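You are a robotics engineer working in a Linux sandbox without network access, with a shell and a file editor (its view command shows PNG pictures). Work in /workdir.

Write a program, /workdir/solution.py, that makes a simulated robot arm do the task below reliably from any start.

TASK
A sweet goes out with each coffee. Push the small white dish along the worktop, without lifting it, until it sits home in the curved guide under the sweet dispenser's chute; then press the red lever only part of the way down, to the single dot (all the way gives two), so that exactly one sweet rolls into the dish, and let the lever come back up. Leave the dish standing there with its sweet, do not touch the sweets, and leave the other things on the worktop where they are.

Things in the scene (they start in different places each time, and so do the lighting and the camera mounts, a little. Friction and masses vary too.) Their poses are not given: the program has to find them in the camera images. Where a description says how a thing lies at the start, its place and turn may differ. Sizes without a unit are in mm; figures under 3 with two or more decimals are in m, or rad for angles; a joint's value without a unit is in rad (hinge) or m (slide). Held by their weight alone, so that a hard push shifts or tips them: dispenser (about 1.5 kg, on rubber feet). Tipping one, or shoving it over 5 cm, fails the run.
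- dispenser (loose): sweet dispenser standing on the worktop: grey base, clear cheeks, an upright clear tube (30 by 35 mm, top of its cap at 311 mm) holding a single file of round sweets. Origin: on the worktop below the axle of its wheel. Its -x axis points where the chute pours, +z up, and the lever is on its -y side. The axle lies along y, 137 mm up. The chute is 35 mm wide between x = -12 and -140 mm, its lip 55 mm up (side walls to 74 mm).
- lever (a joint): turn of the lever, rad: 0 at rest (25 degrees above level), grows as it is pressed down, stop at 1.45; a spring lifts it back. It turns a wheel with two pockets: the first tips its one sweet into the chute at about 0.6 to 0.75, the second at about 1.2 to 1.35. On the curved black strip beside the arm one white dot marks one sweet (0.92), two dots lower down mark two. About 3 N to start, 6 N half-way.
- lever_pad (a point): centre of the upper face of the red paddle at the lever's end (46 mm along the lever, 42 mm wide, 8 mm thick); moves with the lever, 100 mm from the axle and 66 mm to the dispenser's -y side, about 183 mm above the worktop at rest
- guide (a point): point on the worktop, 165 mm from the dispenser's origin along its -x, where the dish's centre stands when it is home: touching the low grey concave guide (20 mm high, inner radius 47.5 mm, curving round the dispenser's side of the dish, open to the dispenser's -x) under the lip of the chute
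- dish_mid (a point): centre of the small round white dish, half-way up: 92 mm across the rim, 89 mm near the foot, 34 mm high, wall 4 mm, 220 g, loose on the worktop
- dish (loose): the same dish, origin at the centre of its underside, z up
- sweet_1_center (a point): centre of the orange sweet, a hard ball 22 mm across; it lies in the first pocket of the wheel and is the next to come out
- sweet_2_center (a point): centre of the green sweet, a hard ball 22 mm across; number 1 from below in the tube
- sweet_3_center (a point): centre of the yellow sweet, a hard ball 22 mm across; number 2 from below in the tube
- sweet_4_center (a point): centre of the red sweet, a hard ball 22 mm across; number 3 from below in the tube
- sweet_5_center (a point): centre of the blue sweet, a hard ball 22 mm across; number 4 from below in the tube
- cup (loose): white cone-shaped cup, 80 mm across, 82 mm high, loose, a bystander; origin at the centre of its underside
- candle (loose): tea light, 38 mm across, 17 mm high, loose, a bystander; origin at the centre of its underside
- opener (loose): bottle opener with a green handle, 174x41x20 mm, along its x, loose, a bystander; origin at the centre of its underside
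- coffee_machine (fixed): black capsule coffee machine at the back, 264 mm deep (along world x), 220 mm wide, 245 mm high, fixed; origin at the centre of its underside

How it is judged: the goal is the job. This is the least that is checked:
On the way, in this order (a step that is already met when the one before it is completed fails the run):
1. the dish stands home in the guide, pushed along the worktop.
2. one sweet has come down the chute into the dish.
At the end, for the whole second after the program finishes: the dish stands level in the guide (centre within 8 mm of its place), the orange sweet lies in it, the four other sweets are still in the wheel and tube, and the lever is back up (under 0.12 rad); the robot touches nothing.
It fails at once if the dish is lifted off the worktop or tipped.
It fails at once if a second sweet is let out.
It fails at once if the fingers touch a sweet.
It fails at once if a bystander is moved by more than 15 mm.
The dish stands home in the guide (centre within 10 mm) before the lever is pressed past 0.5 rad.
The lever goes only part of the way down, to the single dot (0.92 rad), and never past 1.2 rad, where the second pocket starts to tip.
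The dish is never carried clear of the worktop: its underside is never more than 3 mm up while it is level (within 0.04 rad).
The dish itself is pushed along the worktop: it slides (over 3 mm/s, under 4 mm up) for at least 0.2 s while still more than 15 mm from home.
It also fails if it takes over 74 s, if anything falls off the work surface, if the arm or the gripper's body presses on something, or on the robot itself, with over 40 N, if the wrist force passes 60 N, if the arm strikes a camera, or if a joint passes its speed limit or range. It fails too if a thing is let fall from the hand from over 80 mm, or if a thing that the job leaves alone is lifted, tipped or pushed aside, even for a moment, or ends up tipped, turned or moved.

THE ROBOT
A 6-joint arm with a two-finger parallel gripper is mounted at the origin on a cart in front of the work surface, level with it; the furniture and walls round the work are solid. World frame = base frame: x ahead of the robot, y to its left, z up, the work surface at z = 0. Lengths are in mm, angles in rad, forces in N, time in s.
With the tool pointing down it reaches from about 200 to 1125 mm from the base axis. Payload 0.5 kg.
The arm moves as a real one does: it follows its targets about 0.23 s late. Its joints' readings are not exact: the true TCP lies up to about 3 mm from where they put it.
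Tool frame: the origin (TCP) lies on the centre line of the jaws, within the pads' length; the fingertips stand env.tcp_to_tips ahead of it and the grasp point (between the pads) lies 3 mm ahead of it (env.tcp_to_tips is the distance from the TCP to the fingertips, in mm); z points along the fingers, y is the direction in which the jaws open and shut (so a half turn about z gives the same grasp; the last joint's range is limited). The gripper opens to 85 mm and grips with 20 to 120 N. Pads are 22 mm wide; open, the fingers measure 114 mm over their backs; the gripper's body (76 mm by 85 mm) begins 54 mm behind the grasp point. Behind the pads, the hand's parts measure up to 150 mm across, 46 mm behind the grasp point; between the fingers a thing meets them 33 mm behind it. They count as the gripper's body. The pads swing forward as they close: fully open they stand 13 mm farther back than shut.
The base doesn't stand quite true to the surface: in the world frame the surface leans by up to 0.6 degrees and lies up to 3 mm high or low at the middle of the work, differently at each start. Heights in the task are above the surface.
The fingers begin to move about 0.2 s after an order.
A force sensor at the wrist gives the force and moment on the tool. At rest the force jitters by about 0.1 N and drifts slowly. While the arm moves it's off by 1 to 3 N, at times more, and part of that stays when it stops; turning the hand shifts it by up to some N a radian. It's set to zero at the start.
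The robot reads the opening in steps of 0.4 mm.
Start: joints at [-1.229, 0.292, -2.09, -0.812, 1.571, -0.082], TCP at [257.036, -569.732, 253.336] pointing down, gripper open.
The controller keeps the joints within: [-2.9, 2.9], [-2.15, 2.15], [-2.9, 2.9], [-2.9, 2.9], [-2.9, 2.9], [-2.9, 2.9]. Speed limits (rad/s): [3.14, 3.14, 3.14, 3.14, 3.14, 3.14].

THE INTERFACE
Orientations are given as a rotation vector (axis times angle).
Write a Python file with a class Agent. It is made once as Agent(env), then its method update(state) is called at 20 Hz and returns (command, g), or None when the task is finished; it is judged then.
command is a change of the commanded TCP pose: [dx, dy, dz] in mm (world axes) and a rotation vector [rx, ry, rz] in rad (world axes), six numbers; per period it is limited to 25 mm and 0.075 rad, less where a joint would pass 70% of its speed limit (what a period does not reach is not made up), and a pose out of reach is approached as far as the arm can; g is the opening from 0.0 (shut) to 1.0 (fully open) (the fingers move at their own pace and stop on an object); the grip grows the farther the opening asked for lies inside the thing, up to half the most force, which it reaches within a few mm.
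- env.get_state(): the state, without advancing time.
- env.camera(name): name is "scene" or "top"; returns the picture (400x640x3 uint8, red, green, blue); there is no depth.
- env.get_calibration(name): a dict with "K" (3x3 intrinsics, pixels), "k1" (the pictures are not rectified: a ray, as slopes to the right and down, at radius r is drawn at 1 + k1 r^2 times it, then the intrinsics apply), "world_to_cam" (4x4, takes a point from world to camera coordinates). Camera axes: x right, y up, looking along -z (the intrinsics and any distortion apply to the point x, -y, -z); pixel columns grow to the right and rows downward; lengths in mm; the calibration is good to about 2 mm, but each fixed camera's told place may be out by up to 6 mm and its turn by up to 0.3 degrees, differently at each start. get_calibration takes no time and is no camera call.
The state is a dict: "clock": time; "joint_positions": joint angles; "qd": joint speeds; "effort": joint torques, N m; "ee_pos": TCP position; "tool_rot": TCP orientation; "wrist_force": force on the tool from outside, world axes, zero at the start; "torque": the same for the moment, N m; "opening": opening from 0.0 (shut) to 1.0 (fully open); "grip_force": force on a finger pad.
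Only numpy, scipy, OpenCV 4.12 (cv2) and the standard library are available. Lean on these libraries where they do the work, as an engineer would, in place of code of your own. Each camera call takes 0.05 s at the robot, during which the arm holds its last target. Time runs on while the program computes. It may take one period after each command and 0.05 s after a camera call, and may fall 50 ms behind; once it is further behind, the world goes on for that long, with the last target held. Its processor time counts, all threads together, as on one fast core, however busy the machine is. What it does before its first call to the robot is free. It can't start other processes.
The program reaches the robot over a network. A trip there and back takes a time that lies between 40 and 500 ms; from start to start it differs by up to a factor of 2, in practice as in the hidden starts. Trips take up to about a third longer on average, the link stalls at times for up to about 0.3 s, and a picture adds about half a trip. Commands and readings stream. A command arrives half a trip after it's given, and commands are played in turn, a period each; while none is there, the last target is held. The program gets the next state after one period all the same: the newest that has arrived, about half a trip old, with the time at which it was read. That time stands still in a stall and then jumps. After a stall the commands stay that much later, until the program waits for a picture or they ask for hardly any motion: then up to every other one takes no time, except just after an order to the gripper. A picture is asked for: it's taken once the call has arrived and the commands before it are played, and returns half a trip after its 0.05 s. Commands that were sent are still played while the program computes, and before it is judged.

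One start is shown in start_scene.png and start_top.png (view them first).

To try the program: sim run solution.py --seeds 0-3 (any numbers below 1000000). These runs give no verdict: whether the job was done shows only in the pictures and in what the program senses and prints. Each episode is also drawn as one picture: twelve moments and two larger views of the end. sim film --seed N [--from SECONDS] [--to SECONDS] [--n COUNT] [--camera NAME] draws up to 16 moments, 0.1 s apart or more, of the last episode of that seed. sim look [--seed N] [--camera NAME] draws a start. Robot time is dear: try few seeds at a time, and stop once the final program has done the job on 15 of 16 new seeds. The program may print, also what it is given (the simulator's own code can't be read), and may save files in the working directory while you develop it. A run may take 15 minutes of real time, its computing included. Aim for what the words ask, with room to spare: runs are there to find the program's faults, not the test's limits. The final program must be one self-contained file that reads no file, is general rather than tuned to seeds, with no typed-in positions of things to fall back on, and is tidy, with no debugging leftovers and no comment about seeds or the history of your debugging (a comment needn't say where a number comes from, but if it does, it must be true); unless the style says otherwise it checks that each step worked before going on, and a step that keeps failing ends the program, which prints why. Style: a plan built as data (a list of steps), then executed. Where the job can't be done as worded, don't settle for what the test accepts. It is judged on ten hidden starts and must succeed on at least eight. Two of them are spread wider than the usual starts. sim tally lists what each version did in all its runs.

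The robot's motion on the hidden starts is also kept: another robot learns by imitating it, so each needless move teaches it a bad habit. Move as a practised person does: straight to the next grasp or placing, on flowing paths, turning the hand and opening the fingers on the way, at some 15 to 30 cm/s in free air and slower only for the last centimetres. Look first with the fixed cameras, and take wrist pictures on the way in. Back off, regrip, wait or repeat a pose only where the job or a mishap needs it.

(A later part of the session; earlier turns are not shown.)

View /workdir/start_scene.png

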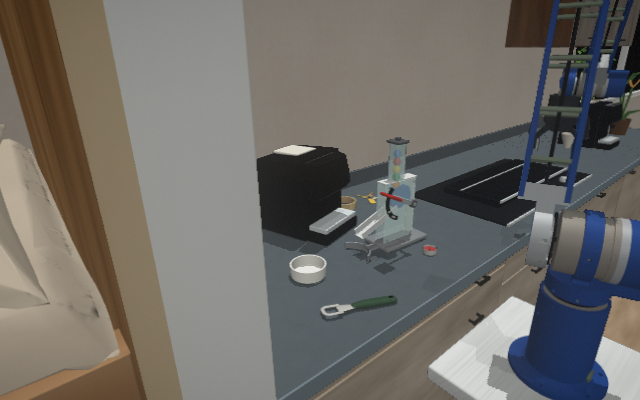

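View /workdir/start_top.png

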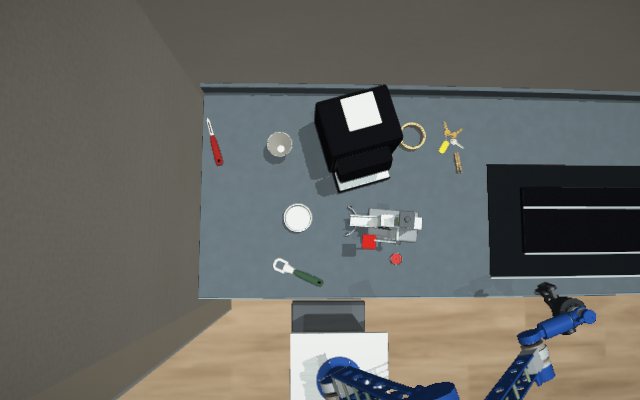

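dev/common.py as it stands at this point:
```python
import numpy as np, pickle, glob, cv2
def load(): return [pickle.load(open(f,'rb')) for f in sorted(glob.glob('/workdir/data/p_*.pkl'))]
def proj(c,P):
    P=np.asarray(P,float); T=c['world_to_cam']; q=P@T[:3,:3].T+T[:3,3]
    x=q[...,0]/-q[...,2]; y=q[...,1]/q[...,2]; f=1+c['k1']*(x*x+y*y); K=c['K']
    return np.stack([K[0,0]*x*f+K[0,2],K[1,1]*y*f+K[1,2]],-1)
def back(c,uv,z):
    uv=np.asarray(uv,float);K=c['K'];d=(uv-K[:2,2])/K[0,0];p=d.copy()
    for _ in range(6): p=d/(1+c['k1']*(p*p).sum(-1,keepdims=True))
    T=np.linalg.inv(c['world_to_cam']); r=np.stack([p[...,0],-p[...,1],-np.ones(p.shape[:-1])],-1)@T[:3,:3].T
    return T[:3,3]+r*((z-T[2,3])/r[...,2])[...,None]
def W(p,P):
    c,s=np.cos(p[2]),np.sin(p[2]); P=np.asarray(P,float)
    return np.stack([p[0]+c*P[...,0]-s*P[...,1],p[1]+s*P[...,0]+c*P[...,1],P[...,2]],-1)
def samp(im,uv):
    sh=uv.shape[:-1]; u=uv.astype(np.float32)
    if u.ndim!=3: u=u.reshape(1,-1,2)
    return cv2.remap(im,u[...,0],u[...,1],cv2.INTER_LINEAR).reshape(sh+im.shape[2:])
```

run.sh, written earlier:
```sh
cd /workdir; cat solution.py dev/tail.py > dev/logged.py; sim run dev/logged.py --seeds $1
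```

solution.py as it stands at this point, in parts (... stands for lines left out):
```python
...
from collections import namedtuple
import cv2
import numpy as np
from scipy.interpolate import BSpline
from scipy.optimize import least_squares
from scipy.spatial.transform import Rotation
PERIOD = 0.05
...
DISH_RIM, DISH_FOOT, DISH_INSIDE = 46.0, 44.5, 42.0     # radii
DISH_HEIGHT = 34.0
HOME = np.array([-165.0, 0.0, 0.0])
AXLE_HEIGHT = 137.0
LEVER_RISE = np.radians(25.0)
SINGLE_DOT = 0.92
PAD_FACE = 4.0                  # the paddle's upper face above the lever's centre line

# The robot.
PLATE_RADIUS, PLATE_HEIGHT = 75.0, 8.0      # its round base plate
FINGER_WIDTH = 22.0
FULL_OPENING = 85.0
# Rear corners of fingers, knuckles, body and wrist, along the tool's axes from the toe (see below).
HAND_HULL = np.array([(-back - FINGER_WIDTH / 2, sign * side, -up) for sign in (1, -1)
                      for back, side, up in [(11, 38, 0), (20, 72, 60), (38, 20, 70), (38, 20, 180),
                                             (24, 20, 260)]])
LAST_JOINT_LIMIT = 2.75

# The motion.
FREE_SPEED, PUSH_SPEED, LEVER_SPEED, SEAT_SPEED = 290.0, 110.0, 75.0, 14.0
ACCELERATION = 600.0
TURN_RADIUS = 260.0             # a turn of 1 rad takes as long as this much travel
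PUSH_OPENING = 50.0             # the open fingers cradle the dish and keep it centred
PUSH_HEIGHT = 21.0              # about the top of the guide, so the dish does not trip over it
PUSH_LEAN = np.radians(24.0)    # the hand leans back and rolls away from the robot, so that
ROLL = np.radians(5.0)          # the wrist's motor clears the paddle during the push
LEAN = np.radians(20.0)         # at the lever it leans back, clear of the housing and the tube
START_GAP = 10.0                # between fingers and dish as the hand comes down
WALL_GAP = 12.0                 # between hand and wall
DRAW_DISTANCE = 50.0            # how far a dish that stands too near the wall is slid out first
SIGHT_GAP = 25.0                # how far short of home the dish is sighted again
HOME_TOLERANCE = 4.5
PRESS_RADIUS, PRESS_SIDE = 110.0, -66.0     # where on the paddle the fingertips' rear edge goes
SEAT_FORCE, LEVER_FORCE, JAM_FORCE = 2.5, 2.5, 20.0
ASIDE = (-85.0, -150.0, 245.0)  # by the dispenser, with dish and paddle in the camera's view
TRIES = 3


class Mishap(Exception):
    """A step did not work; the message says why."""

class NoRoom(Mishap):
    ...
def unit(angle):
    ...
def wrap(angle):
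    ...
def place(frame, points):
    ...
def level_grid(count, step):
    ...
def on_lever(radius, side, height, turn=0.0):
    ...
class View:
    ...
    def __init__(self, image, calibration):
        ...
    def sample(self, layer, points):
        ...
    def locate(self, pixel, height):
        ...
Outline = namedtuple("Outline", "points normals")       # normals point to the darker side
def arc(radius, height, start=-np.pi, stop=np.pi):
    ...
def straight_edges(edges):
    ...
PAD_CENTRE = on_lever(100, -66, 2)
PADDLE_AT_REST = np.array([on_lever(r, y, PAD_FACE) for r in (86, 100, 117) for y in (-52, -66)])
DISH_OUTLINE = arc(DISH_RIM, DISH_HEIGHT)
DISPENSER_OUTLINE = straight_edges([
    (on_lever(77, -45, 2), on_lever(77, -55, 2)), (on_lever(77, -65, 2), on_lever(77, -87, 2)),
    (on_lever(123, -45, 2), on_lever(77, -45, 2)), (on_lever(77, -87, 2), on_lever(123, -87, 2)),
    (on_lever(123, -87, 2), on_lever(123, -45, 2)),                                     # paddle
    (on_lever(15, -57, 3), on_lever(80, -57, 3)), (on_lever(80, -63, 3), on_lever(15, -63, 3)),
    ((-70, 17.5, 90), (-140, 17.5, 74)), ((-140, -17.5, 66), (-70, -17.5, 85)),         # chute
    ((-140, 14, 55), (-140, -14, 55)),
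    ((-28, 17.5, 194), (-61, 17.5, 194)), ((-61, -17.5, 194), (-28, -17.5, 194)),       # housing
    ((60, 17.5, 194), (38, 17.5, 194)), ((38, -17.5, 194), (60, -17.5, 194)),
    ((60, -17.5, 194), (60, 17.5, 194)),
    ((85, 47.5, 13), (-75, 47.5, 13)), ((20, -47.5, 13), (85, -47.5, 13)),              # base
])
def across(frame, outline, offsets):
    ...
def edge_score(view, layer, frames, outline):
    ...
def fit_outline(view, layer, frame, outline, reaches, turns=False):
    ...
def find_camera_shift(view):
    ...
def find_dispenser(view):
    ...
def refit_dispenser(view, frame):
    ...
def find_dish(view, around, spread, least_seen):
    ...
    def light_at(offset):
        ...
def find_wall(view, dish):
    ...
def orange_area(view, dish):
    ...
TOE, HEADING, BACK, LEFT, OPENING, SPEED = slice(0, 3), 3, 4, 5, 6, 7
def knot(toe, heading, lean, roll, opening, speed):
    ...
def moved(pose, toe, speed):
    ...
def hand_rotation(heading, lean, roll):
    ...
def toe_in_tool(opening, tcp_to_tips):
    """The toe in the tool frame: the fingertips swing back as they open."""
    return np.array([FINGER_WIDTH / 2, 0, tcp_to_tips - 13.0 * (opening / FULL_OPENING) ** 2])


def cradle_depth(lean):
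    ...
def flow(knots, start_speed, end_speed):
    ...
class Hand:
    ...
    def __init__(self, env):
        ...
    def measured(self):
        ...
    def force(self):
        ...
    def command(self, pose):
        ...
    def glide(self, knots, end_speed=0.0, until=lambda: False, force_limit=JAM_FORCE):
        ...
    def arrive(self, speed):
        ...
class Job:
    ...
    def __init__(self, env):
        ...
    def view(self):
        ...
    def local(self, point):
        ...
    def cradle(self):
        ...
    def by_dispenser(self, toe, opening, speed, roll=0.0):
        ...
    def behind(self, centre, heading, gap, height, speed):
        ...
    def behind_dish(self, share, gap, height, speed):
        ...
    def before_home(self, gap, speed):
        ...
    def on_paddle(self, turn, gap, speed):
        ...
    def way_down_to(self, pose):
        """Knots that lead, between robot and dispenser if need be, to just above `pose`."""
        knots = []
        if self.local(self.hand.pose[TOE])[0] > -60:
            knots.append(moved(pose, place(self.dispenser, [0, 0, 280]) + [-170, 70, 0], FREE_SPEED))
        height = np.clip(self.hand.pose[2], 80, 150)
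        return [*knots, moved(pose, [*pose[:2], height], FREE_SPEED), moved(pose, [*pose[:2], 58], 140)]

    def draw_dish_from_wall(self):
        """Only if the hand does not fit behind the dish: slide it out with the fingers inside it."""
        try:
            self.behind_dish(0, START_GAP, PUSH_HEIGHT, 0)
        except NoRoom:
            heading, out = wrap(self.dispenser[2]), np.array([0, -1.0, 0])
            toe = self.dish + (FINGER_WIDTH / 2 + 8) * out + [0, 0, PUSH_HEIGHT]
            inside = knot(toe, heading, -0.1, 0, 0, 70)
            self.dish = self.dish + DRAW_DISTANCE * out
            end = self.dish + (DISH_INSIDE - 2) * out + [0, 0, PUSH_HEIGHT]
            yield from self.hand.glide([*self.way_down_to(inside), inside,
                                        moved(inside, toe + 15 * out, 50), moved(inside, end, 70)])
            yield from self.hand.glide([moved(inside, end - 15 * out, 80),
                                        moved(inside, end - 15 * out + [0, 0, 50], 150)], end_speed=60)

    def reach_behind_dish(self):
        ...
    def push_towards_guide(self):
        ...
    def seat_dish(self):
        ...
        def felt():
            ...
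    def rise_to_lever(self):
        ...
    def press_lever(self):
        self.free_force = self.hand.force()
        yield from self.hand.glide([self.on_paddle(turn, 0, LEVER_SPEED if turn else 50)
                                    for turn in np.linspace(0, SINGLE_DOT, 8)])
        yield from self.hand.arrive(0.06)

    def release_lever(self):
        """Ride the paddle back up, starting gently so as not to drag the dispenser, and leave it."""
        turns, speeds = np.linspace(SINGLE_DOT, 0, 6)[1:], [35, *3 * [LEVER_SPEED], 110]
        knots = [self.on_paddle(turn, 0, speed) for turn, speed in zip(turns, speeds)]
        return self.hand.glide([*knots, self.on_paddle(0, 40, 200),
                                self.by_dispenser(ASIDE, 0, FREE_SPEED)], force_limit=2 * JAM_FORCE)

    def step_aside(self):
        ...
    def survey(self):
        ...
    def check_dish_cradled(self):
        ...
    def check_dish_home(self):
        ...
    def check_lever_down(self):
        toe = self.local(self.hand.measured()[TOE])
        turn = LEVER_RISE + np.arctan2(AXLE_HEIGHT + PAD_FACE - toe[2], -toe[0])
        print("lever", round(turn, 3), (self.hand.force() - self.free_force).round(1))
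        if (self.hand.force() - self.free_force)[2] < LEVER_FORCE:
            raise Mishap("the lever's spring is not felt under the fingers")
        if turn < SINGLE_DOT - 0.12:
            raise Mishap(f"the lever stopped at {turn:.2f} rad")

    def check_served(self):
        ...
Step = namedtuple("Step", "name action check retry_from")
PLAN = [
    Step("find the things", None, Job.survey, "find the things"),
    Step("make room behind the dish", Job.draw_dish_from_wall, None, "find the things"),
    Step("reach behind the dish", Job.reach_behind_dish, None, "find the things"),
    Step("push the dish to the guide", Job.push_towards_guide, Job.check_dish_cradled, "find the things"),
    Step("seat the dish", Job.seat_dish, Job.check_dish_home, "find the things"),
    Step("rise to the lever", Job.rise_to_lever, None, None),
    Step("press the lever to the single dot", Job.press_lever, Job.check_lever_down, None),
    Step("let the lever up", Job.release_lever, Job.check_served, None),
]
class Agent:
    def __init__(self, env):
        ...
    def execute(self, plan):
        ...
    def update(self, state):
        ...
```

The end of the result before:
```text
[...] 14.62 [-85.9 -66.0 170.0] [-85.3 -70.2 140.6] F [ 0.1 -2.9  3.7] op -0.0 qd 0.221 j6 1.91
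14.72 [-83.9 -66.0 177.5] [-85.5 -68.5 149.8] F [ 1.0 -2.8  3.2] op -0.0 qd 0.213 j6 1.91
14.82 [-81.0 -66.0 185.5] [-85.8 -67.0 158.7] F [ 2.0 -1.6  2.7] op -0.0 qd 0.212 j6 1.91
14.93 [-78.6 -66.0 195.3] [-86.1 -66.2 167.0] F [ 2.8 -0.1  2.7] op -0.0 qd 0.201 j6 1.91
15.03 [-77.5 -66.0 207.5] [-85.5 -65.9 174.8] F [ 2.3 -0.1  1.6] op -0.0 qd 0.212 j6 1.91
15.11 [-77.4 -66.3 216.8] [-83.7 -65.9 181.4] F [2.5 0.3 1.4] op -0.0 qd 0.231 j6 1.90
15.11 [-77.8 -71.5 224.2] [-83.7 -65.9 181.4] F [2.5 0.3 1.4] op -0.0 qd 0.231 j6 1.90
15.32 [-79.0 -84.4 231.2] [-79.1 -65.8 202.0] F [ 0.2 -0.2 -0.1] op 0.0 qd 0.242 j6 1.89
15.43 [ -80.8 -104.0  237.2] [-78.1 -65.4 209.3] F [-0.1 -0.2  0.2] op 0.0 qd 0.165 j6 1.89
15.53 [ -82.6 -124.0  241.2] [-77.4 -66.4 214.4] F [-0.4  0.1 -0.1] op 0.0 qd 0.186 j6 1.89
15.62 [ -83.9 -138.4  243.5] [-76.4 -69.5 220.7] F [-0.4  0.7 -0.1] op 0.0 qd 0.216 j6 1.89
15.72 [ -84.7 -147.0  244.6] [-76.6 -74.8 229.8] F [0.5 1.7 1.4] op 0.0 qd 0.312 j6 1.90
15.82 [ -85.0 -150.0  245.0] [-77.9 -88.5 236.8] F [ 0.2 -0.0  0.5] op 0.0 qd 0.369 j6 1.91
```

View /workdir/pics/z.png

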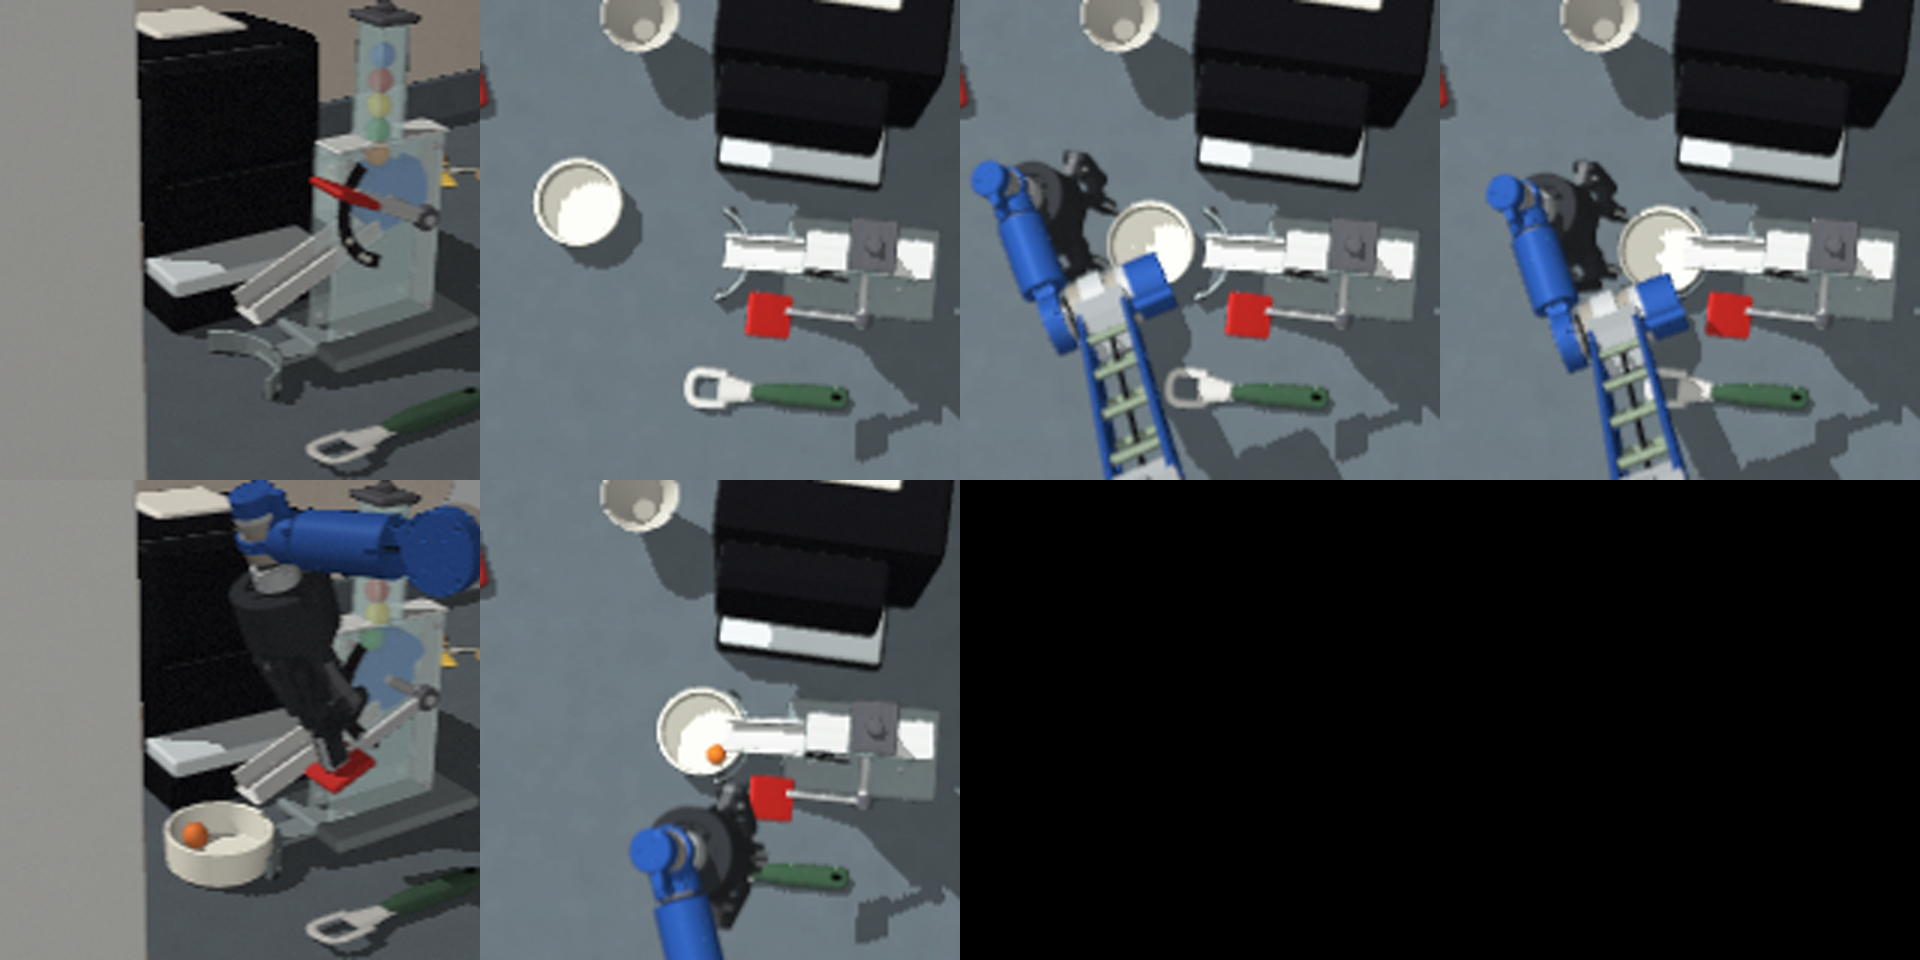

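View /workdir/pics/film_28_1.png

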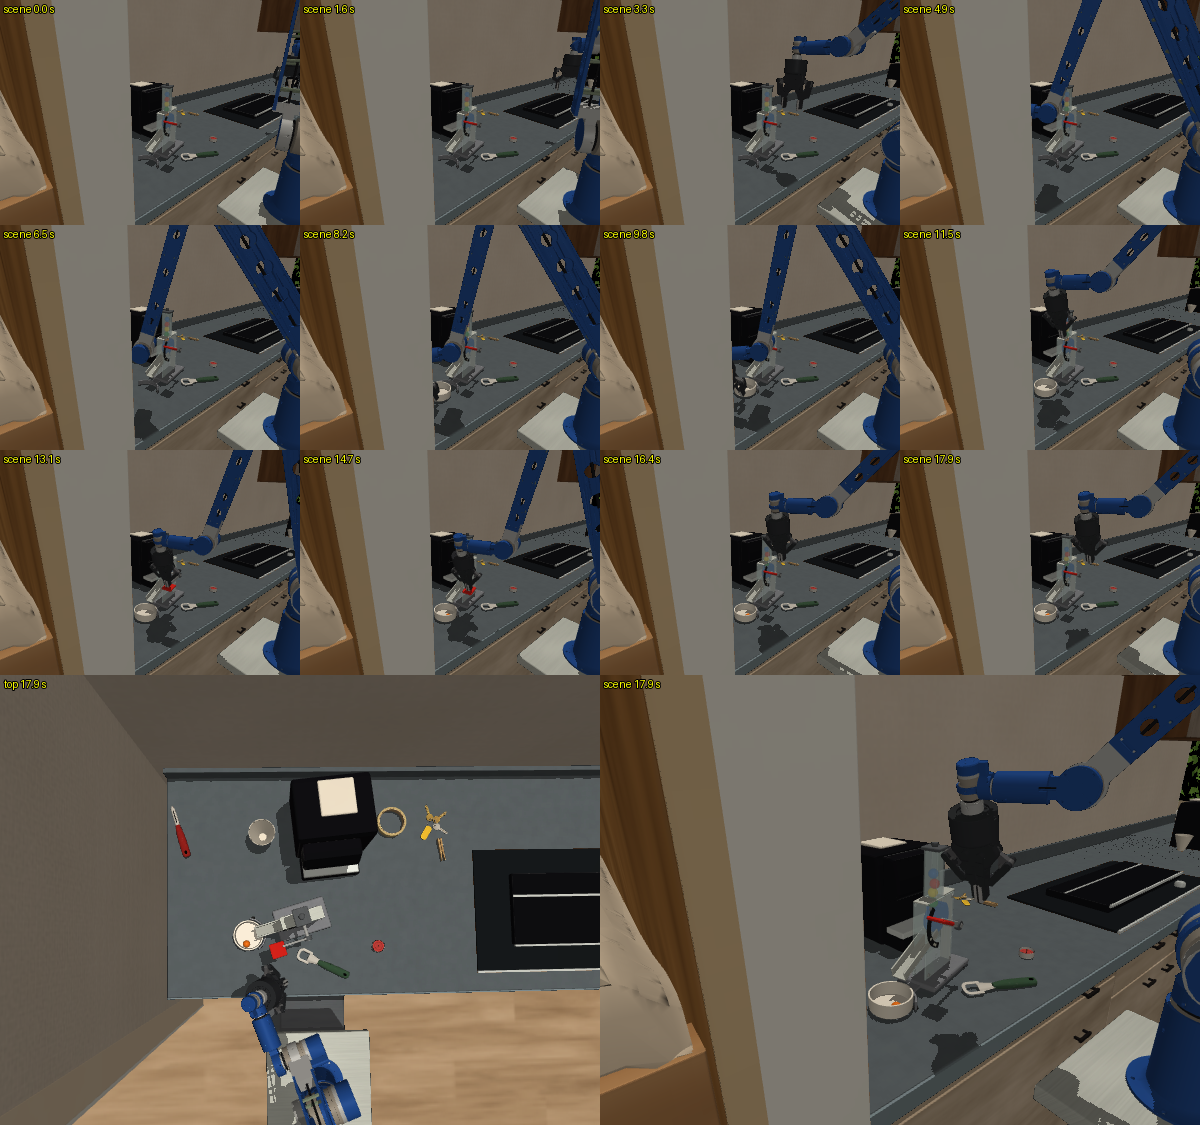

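```bash
cd /workdir/dev; cat > ang.py <<'E'
import sys; sys.path.insert(0,'/workdir')
from common import *
import solution as S
np.set_printoptions(suppress=True,precision=1,linewidth=170,floatmode='fixed')
def poly(c,F,t,d):
    P=np.array([S.on_lever(r,y,h,t) for r in(77,123) for y in(-45,-87) for h in(-4,4)])
    m=np.zeros((400,640),np.uint8);cv2.fillConvexPoly(m,cv2.convexHull(((proj(c,S.place(F,P))+d)*16).astype(np.int32)),1,8,4);return m>0
def red(im): im=im.astype(float);return im[...,0]>1.9*im[...,1:].max(-1)+10
for f in sorted(glob.glob('../data/r_*'))[-int(sys.argv[1]):]:
    r=pickle.load(open(f,'rb'));F=r['disp'];c=r['cal']['scene'];sc=[p[1] for p in r['pics'] if p[0]=='scene']
    loc=lambda p:S.place((0,0,-F[2]),p-np.r_[F[:2],0])
    out=''
    if len(sc)>1:
        m=poly(c,F,0,0);near=cv2.dilate(m.astype(np.uint8),np.ones((13,13)))>0
        n,l,st,ce=cv2.connectedComponentsWithStats((red(sc[0])&near).astype(np.uint8));d=ce[1+st[1:,4].argmax()]-np.argwhere(m).mean(0)[::-1]
        R=red(sc[1]);dark=sc[1].max(-1)<60;ts=np.arange(.7,1.15,.01);s=[]
        for t in ts: m=poly(c,F,t,d);s.append((R&m).sum()-.5*(m&~R&~dark).sum())
        u,v=(proj(c,S.place(F,[-7,0,305]))+d).astype(int)
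        g=lambda im:cv2.resize(im[v-9:v+6,u-16:u+16].mean(-1).astype(np.float32),None,fx=4,fy=4)
        res=cv2.matchTemplate(g(sc[1]),g(sc[0])[12:-12,16:-16],cv2.TM_CCOEFF_NORMED);_,q,_,p=cv2.minMaxLoc(res)
        out='angle %.2f cap shift px %s q %.2f'%(ts[np.argmax(s)],(np.array(p)-[16,12])/4,q)
    L=[l for l in r['log']];z=np.array([loc(l[1][:3]) for l in L]);on=np.where((z[:,1]<-55)&(z[:,1]>-75)&(z[:,2]<195)&(z[:,0]>-100))[0]+6
    Fy=np.array([S.place((0,0,-F[2]),L[i][0]['wrist_force'])[1] for i in on])
    ty=np.array([loc(L[i][0]['ee_pos'])[1] for i in on])
    print(f[8:],out);print('  Fy',Fy[::3]);print('  y ',ty[::3]+66)
E
python3 ang.py 3
```

```text
r_1799218459_1552.pkl angle 0.87 cap shift px [0.0 0.0] q 0.97
  Fy [-0.5 -0.8  0.3  1.3  1.8  2.9  3.4  2.8  2.8  2.8  2.8  2.3  3.2  5.0  4.4  4.8  1.2 -2.5 -3.6 -3.2 -1.4 -0.1 -0.0]
  y  [ 1.1  1.4  1.4  1.3  1.3  1.2  1.3  1.0  0.9  0.9  0.5  0.6  0.5 -1.0 -2.6 -3.9 -3.8 -3.4 -2.2 -0.9  0.5  1.0  0.9]
r_1799218463_1553.pkl angle 0.83 cap shift px [0.0 0.0] q 0.99
  Fy [ 0.3 -0.4 -0.4  1.1  0.8  2.0  1.7  1.5  1.9  1.2  1.4  1.2  1.3  5.3  5.0  5.5  3.7  0.8 -3.0 -5.1 -2.8 -1.8 -0.7]
  y  [ 0.9  1.2  1.3  1.1  0.9  0.8  0.7  0.6  0.4  0.3  0.3  0.1  0.1 -1.4 -2.7 -2.6 -3.5 -3.8 -3.3 -2.3 -0.7  0.5  0.5]
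r_1799218465_1554.pkl angle 0.80 cap shift px [0.0 0.0] q 0.99
  Fy [ 0.2 -1.0 -1.4  0.2  1.0  1.3  2.2  4.0  4.1  4.0  3.6  3.3  3.2  4.5  3.4  2.5  1.9  1.3 -1.9 -3.4 -1.6  0.4  0.3]
  y  [ 0.7  1.3  1.8  1.7  1.6  1.5  1.3  1.0  0.6  0.1  0.1  0.1  0.1 -1.6 -3.6 -4.3 -4.4 -4.6 -4.3 -3.2 -0.9 -0.0  0.0]
```

```bash
cd /workdir/dev; cat > ov.py <<'E'
import sys; sys.path.insert(0,'/workdir')
from common import *
import solution as S
rows=[]
for f in sorted(glob.glob('../data/r_*'))[-3:]:
    r=pickle.load(open(f,'rb'));F=r['disp'];c=r['cal']['scene'];sc=[p for p in r['pics'] if p[0]=='scene']
    def box(t): return proj(c,S.place(F,np.array([S.on_lever(r,y,h,t) for r in(77,123) for y in(-45,-87) for h in(-4,4)])))
    im=sc[0][1].astype(float);m=np.zeros((400,640),np.uint8);cv2.fillConvexPoly(m,cv2.convexHull((box(0)*16).astype(np.int32)),1,8,4)
    n,l,st,ce=cv2.connectedComponentsWithStats(((im[...,0]>1.9*im[...,1:].max(-1)+10)&(cv2.dilate(m,np.ones((13,13)))>0)).astype(np.uint8));d=ce[1+st[1:,4].argmax()]-np.argwhere(m).mean(0)[::-1];print(d)
    u,v=proj(c,S.place(F,[-60,-66,135])).astype(int)-[35,35];o=[]
    for k,t in((0,0),(1,.8),(1,.92)):
        a=cv2.resize(sc[k][1][v:v+70,u:u+70,::-1],None,fx=8,fy=8,interpolation=cv2.INTER_CUBIC);T=lambda p:((p+d-[u,v]+.5)*8).astype(np.int32)
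        cv2.polylines(a,[cv2.convexHull(T(box(t)))],True,(0,255,0));cv2.circle(a,tuple(T(proj(c,S.place(F,[0,-68,137])))),4,(0,255,255))
        if k:
            s=sc[1][2];R=S.Rotation.from_rotvec(s['tool_rot']);P=s['ee_pos']+R.apply([[x,y,z] for x in(-11,11) for y in(-7,7) for z in(22,-15)])
            cv2.polylines(a,[cv2.convexHull(T(proj(c,P)))],True,(255,255,0))
        o.append(a)
    rows.append(np.hstack(o))
cv2.imwrite('../pics/z.png',np.vstack(rows))
E
python3 ov.py
```

View /workdir/pics/z.png

```text
[1.32352941 0.95588235]
[-0.83357328  0.30118054]
[1.40394737 1.43157895]
```

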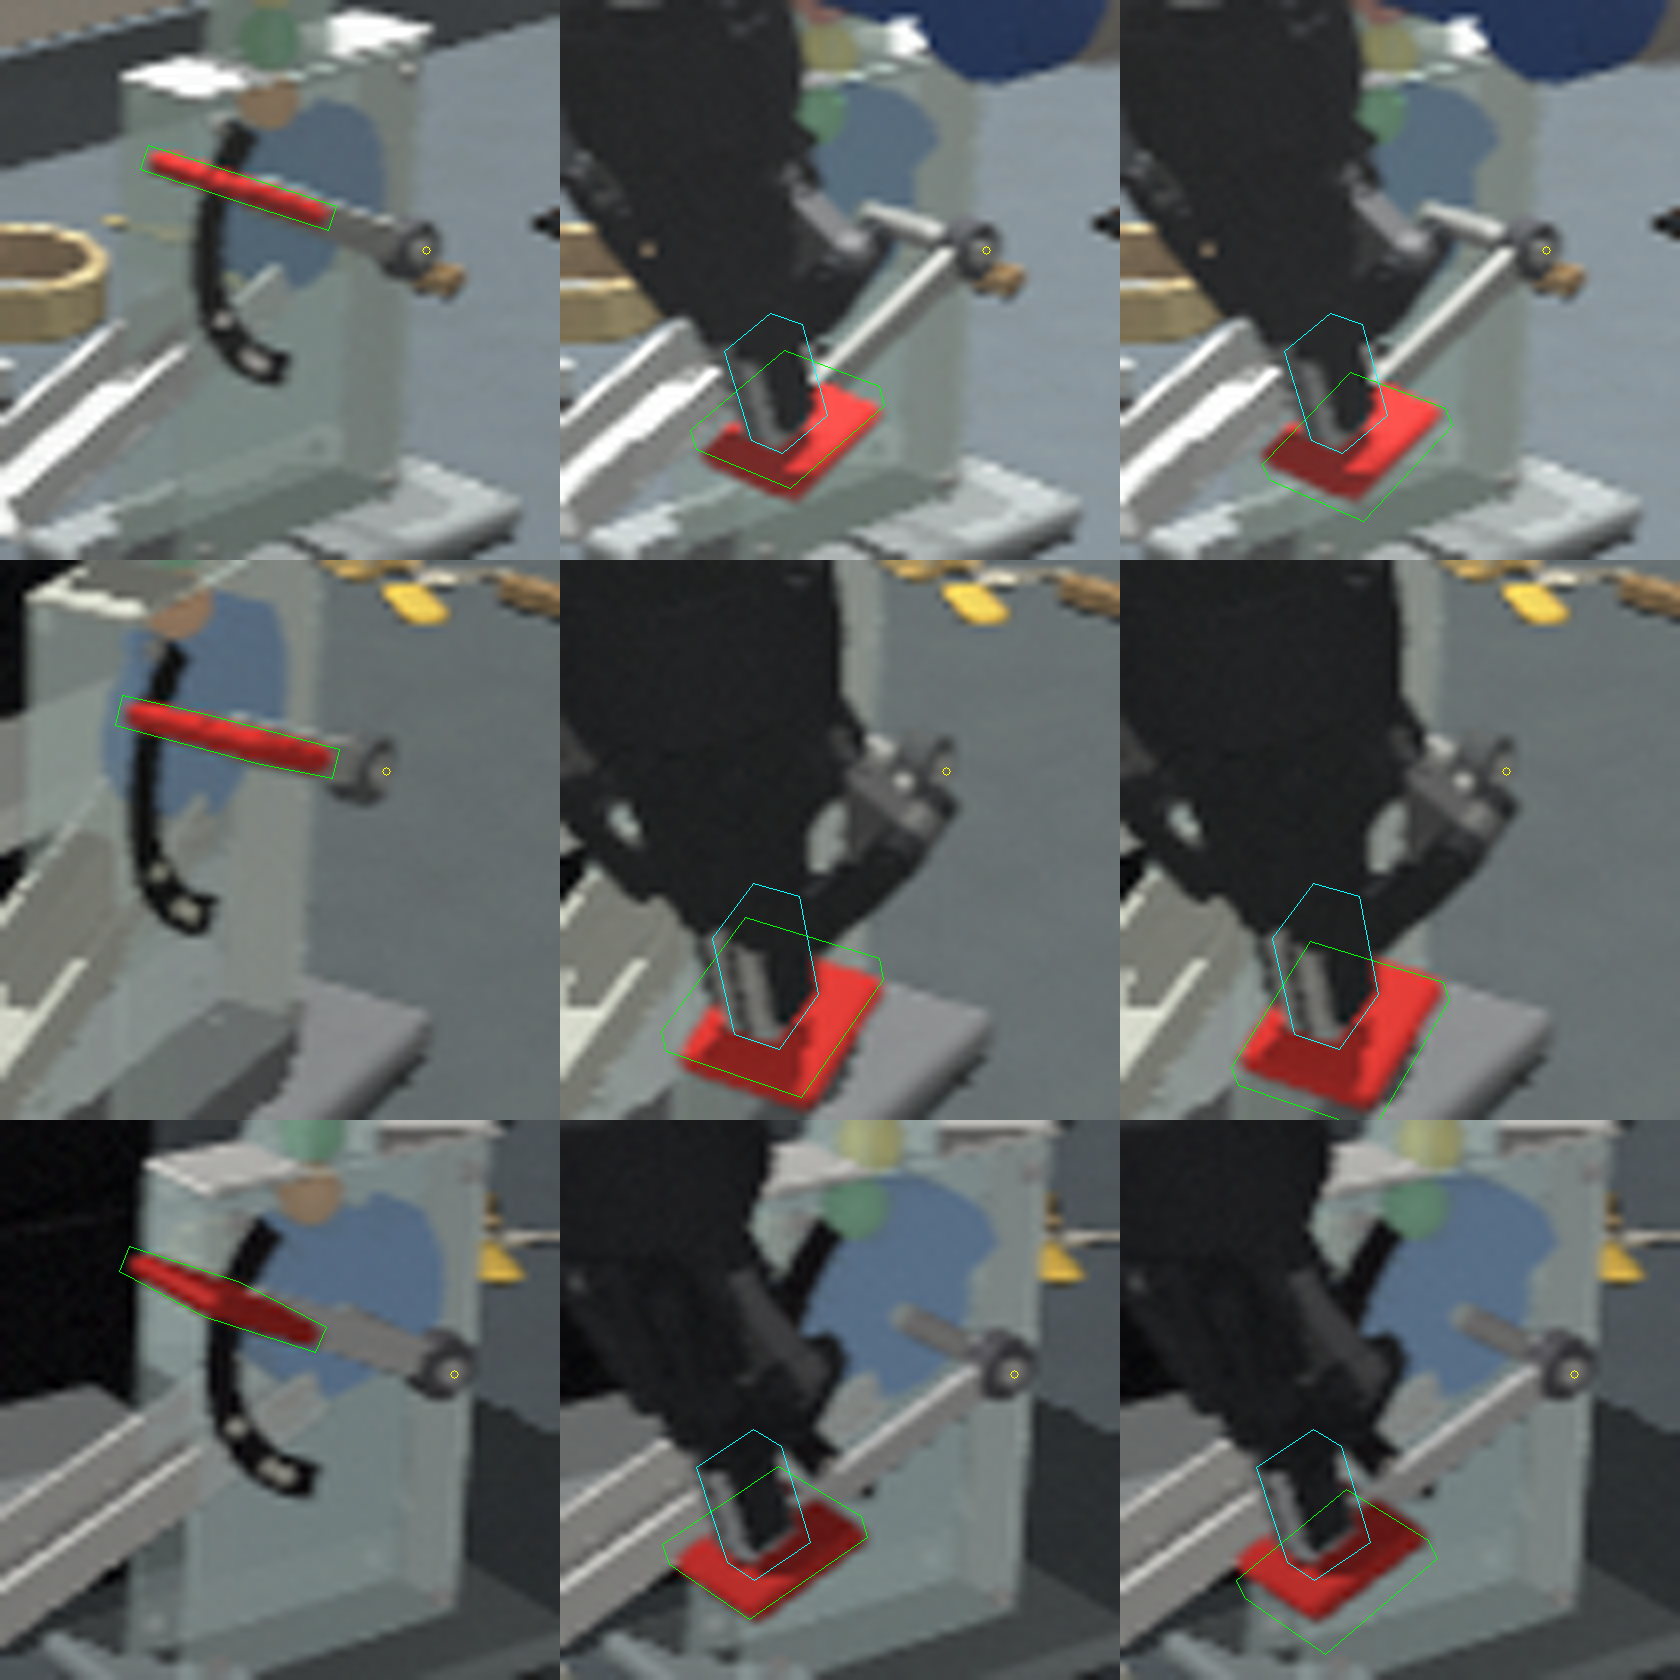

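```bash
cd /workdir; python3 - <<'E'
s=open('solution.py').read()
def rep(x,y):
    global s
    assert x in s,x
    s=s.replace(x,y)
def between(a,b,y):
    global s
    i=s.index(a);j=s.index(b,i);s=s[:i]+y+s[j:]
rep("FINGER_WIDTH = 22.0\n","TIP_WIDTH, TIP_ROUNDING = 16.0, 2.5         # where the rounded fingertips touch things\nREVERSAL_LAG = 3.0                          # the hand strays inwards as the arm starts to rise\n")
rep("tcp_to_tips - 13.0","tcp_to_tips - TIP_ROUNDING - 13.0")
s=s.replace("FINGER_WIDTH","TIP_WIDTH")
rep("[-170, 70, 0]","[-180, 120, 0]");rep("[0, 0, 280]","[0, 0, 290]")
rep("PUSH_HEIGHT = 21.0 ","PUSH_HEIGHT = 22.0 ")
rep("PRESS_RADIUS, PRESS_SIDE = 110.0, -66.0     # where on the paddle the fingertips' rear edge goes\n","PRESS_RADIUS, PRESS_SIDE = 110.0, -66.0     # where on the paddle the fingertips' rear edge goes\nPRESS_GIVE = 0.02               # the turn of the lever that is lost as the arm gives under it\n")
rep("np.linspace(0, SINGLE_DOT, 8)","np.linspace(0, SINGLE_DOT + PRESS_GIVE, 8)")
rep("(DISH_INSIDE - 2) * out","(DISH_INSIDE - 4) * out")
between("        turns, speeds = np.linspace(SINGLE_DOT","        return self.hand.glide([*knots, self.on_paddle(0, 40",'''        outwards = unit(np.arctan2(self.hand.pose[1], self.hand.pose[0]))
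        knots = []
        for turn, offset, speed in [(0.88, 1, 35), (0.72, 1, LEVER_SPEED), (0.54, 1, LEVER_SPEED),
                                    (0.36, 0.5, LEVER_SPEED), (0.18, 0, LEVER_SPEED), (0, 0, 110)]:
            pose = self.on_paddle(turn, 0, speed)
            knots.append(moved(pose, pose[TOE] + offset * REVERSAL_LAG * outwards, speed))
''')
rep('''        turn = LEVER_RISE + np.arctan2(AXLE_HEIGHT + PAD_FACE - toe[2], -toe[0])
''','''        drop = AXLE_HEIGHT - toe[2]
        turn = LEVER_RISE + np.arctan2(drop, -toe[0]) + PAD_FACE / np.hypot(drop, toe[0])
''')
open('solution.py','w').write(s)
E
cd dev; python3 clear.py | cut -c1-110 | tail -28; cd ..; bash dev/run.sh 9,11,12,19; cd dev; python3 ang.py 4
```

```text
[569.  18.] -92.0 [999, 64, 48, 26, 26, 30, 30] machine 105 wall 17 j3 2.53 j6 2.30 rot 0.015
[ 512. -129.] -90.0 [999, 87, 67, 44, 38, 30, 30] machine 81 wall 126 j3 2.66 j6 1.82 rot 0.014
[548. -34.] -76.0 [999, 93, 77, 53, 38, 30, 30] machine 88 wall 35 j3 2.64 j6 1.92 rot 0.009
[531. -52.] -87.0 [999, 92, 58, 34, 34, 30, 30] machine 75 wall 36 j3 2.65 j6 1.90 rot 0.013
[ 505. -159.] -95.0 [999, 80, 65, 41, 38, 30, 30] machine 176 wall 179 j3 2.65 j6 1.84 rot 0.015
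[565.   2.] -88.0 [999, 61, 52, 28, 28, 30, 30] machine 100 wall 17 j3 2.54 j6 2.46 rot 0.016
[524.   3.] -94.0 [999, 82, 47, 26, 26, 30, 30] machine 137 wall 27 j3 2.63 j6 2.07 rot 0.017
[ 595. -156.] -84.0 [999, 95, 86, 54, 38, 30, 30] machine 0 wall 129 j3 2.55 j6 1.85 rot 0.013
[ 552. -143.] -94.0 [999, 101, 64, 40, 38, 30, 30] machine 43 wall 170 j3 2.64 j6 1.84 rot 0.019
[ 501. -133.] -94.0 [999, 72, 61, 37, 38, 30, 30] machine 55 wall 118 j3 2.63 j6 2.02 rot 0.014
[ 527. -179.] -81.0 [999, 94, 86, 54, 38, 30, 30] machine 50 wall 205 j3 2.65 j6 1.61 rot 0.012
[557.  27.] -93.0 [999, 91, 46, 26, 26, 30, 30] machine 141 wall 23 j3 2.59 j6 2.08 rot 0.019
480 75 -100 -50 [483. 379.] [3, 36, 26, 34, 34, 30, 30] machine 999 wall 20 j3 2.62 j6 2.29 rot 0.051
480 75 -100 50 [581. 362.] [999, 25, 38, 34, 34, 30, 30] machine 999 wall 14 j3 2.61 j6 2.71 rot 0.019
480 20 -100 -50 [483. 324.] [999, 75, 45, 29, 29, 30, 30] machine 999 wall 20 j3 2.65 j6 2.20 rot 0.019
480 20 -100 50 [581. 307.] [999, 26, 45, 29, 29, 30, 30] machine 999 wall 29 j3 2.61 j6 2.73 rot 0.022
600 75 -100 -50 [603. 379.] [7, 49, 33, 29, 29, 30, 30] machine 999 wall 20 j3 2.51 j6 2.20 rot 0.051
600 75 -100 50 [701. 362.] [999, 12, 24, 29, 29, 30, 30] machine 999 wall 14 j3 2.49 j6 2.71 rot 0.020
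520 75 -88 -50 [460. 373.] [21, 75, 41, 26, 27, 30, 30] machine 999 wall 23 j3 2.59 j6 2.10 rot 0.052
520 75 -88 50 [559. 377.] [2, 40, 46, 26, 27, 30, 30] machine 999 wall 20 j3 2.58 j6 2.72 rot 0.052
480 -100 -100 -50 [483. 204.] [999, 85, 49, 26, 27, 30, 30] machine 999 wall 102 j3 2.72 j6 2.02 rot 0.019
480 -100 -100 50 [581. 187.] [999, 29, 49, 26, 27, 30, 30] machine 999 wall 157 j3 2.57 j6 2.69 rot 0.027
480 -210 -69 -50 [326.  52.] [999, 106, 86, 54, 38, 30, 30] machine 999 wall 292 j3 3.04 j6 1.31 rot 0.020
480 -210 -69 50 [419.  88.] [999, 66, 86, 54, 38, 30, 30] machine 999 wall 220 j3 2.75 j6 2.18 rot 0.022
480 75 -69 -50 [326. 337.] [999, 102, 59, 36, 37, 30, 30] machine 999 wall 12 j3 2.72 j6 1.89 rot 0.019
480 75 -69 50 [419. 373.] [6, 58, 59, 36, 37, 30, 30] machine 999 wall 19 j3 2.64 j6 2.54 rot 0.052
610 -210 -100 -50 [613.  94.] [999, 107, 68, 44, 38, 30, 30] machine 999 wall 212 j3 2.54 j6 1.82 rot 0.019
610 -210 -100 50 [711.  77.] [999, 58, 68, 44, 38, 30, 30] machine 999 wall 267 j3 2.40 j6 2.52 rot 0.030
seed 9: ran (15.32 s, 0.19 s of it while the program computed)
  peaks (forces smoothed over 0.04 s; joint_speed as a share of its limit): {'wrist_N': 11.44, 'joint_speed': 0.31}
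  printed:
    disp [ 528.06 -145.69   -1.37] dish [451. 134.   0.] wall inf
    sight [-195.9    1.2    0. ] [-194.7   -0.4    0. ]
    home [-164.1    2.2    0. ] [-164.9    1.8    0. ]
    lever 0.907 [-0.  -1.9  8.1]
    end [-164.5    1.3    0. ] 194 [ 0.278 -1.204  0.   ]
    /workdir/data/r_1799218757_1720.pkl
seed 11: ran (17.29 s, 0.1 s of it while the program computed)
  peaks (forces smoothed over 0.04 s; joint_speed as a share of its limit): {'wrist_N': 7.57, 'joint_speed': 0.38}
  printed:
    disp [531.41 -11.2   -1.66] dish [596. 285.   0.] wall 461.0975804947511
    sight [-195.3    2.3    0. ] [-192.7    0.6    0. ]
    home [-165.     0.7    0. ] [-163.2    0.5    0. ]
    lever 0.908 [ 3.5 -0.5  6.4]
    end [-165.8   -0.9    0. ] 327 [-0.176 -0.863  0.003]
    /workdir/data/r_1799218767_1716.pkl
seed 12: ran (16.73 s, 0.07 s of it while the program computed)
  peaks (forces smoothed over 0.04 s; joint_speed as a share of its limit): {'wrist_N': 8.24, 'joint_speed': 0.31}
  printed:
    disp [568.72  18.45  -1.6 ] dish [593. 341.   0.] wall 459.5465566897179
    sight [-200.4    2.2    0. ] [-197.5    0.6    0. ]
    home [-165.     0.8    0. ] [-165.6    1.1    0. ]
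    lever 0.898 [ 1.4 -0.8  6.9]
    end [-165.7   -0.9    0. ] 312 [ 0.074 -0.52  -0.003]
    /workdir/data/r_1799218752_1718.pkl
seed 19: ran (16.61 s, 0.19 s of it while the program computed)
  peaks (forces smoothed over 0.04 s; joint_speed as a share of its limit): {'wrist_N': 7.69, 'joint_speed': 0.27}
  printed:
    disp [ 552.34 -143.07   -1.64] dish [538. 138.   0.] wall inf
    sight [-193.5   -0.7    0. ] [-1.918e+02  1.000e-01  0.000e+00]
    home [-164.1    1.     0. ] [-162.3    0.8    0. ]
    lever 0.907 [ 0.7 -1.2  6. ]
    end [-164.6   -0.7    0. ] 162 [-0.177 -1.213  0.002]
    /workdir/data/r_1799218759_1719.pkl
seed 9 drawn, picture: /workdir/pics/film_32_9.png
seed 11 drawn, picture: /workdir/pics/film_32_11.png
seed 12 drawn, picture: /workdir/pics/film_32_12.png
seed 19 drawn, picture: /workdir/pics/film_32_19.png
4 run
r_1799218752_1718.pkl angle 0.88 cap shift px [0.0 0.0] q 0.99
  Fy [-0.6 -1.5 -1.4  1.1  2.5  2.8  3.6  2.5  1.8  1.1  0.8  0.5  0.4  3.8  3.3  2.0  1.2  0.7  0.3 -0.2 -1.4 -3.3 -2.6]
  y  [ 0.6  1.7  2.0  1.8  1.7  1.6  1.2  0.4 -0.7 -1.0 -1.1 -1.3 -1.3 -1.6 -1.6 -1.4 -1.5 -1.8 -2.2 -2.4 -2.2 -1.8 -0.8]
r_1799218757_1720.pkl angle 0.89 cap shift px [0.2 0.0] q 0.97
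  Fy [-0.2 -0.3  0.5 -0.3  0.2 -0.2 -1.1 -1.3 -1.3 -1.8 -1.6 -1.5 -1.5  2.9  4.2  4.0  3.7  2.6  1.7 -0.4 -3.0 -2.4 -1.3]
  y  [ 0.6  0.7  0.3  0.3  0.2  0.2  0.2  0.5  0.9  0.9  1.0  1.1  1.1  0.7  0.2  0.2  0.2 -0.4 -0.6 -0.6 -0.2  0.3  0.8]
r_1799218759_1719.pkl angle 0.88 cap shift px [0.2 0.0] q 0.99
  Fy [-0.8 -0.5  0.1  1.8  3.4  3.4  3.2  2.7  1.7  1.8  1.1  1.6  0.9  0.8  4.3  5.0  3.1  2.7  0.6 -1.8 -3.1 -1.8 -2.1 -0.2]
  y  [ 1.4  1.6  1.6  1.5  1.5  1.4  1.1  0.5  0.2 -0.2 -0.2 -0.4 -0.4 -0.4 -1.3 -1.3 -1.3 -1.8 -2.0 -1.5 -0.7  0.1  0.2  0.6]
r_1799218767_1716.pkl angle 0.86 cap shift px [0.2 0.0] q 0.99
  Fy [-0.3 -0.9 -0.5  1.0  1.6  3.1  3.9  3.9  3.1  3.2  3.3  2.6  2.3  2.5  4.4  3.5  2.8  1.3 -0.9 -2.5 -2.5 -0.9 -0.8]
  y  [ 0.7  1.2  2.0  1.9  1.7  1.7  1.6  0.9 -0.2 -0.1 -0.1 -0.3 -0.5 -0.5 -1.3 -1.1 -1.4 -1.7 -1.6 -0.9 -0.4  0.1  0.2]
```

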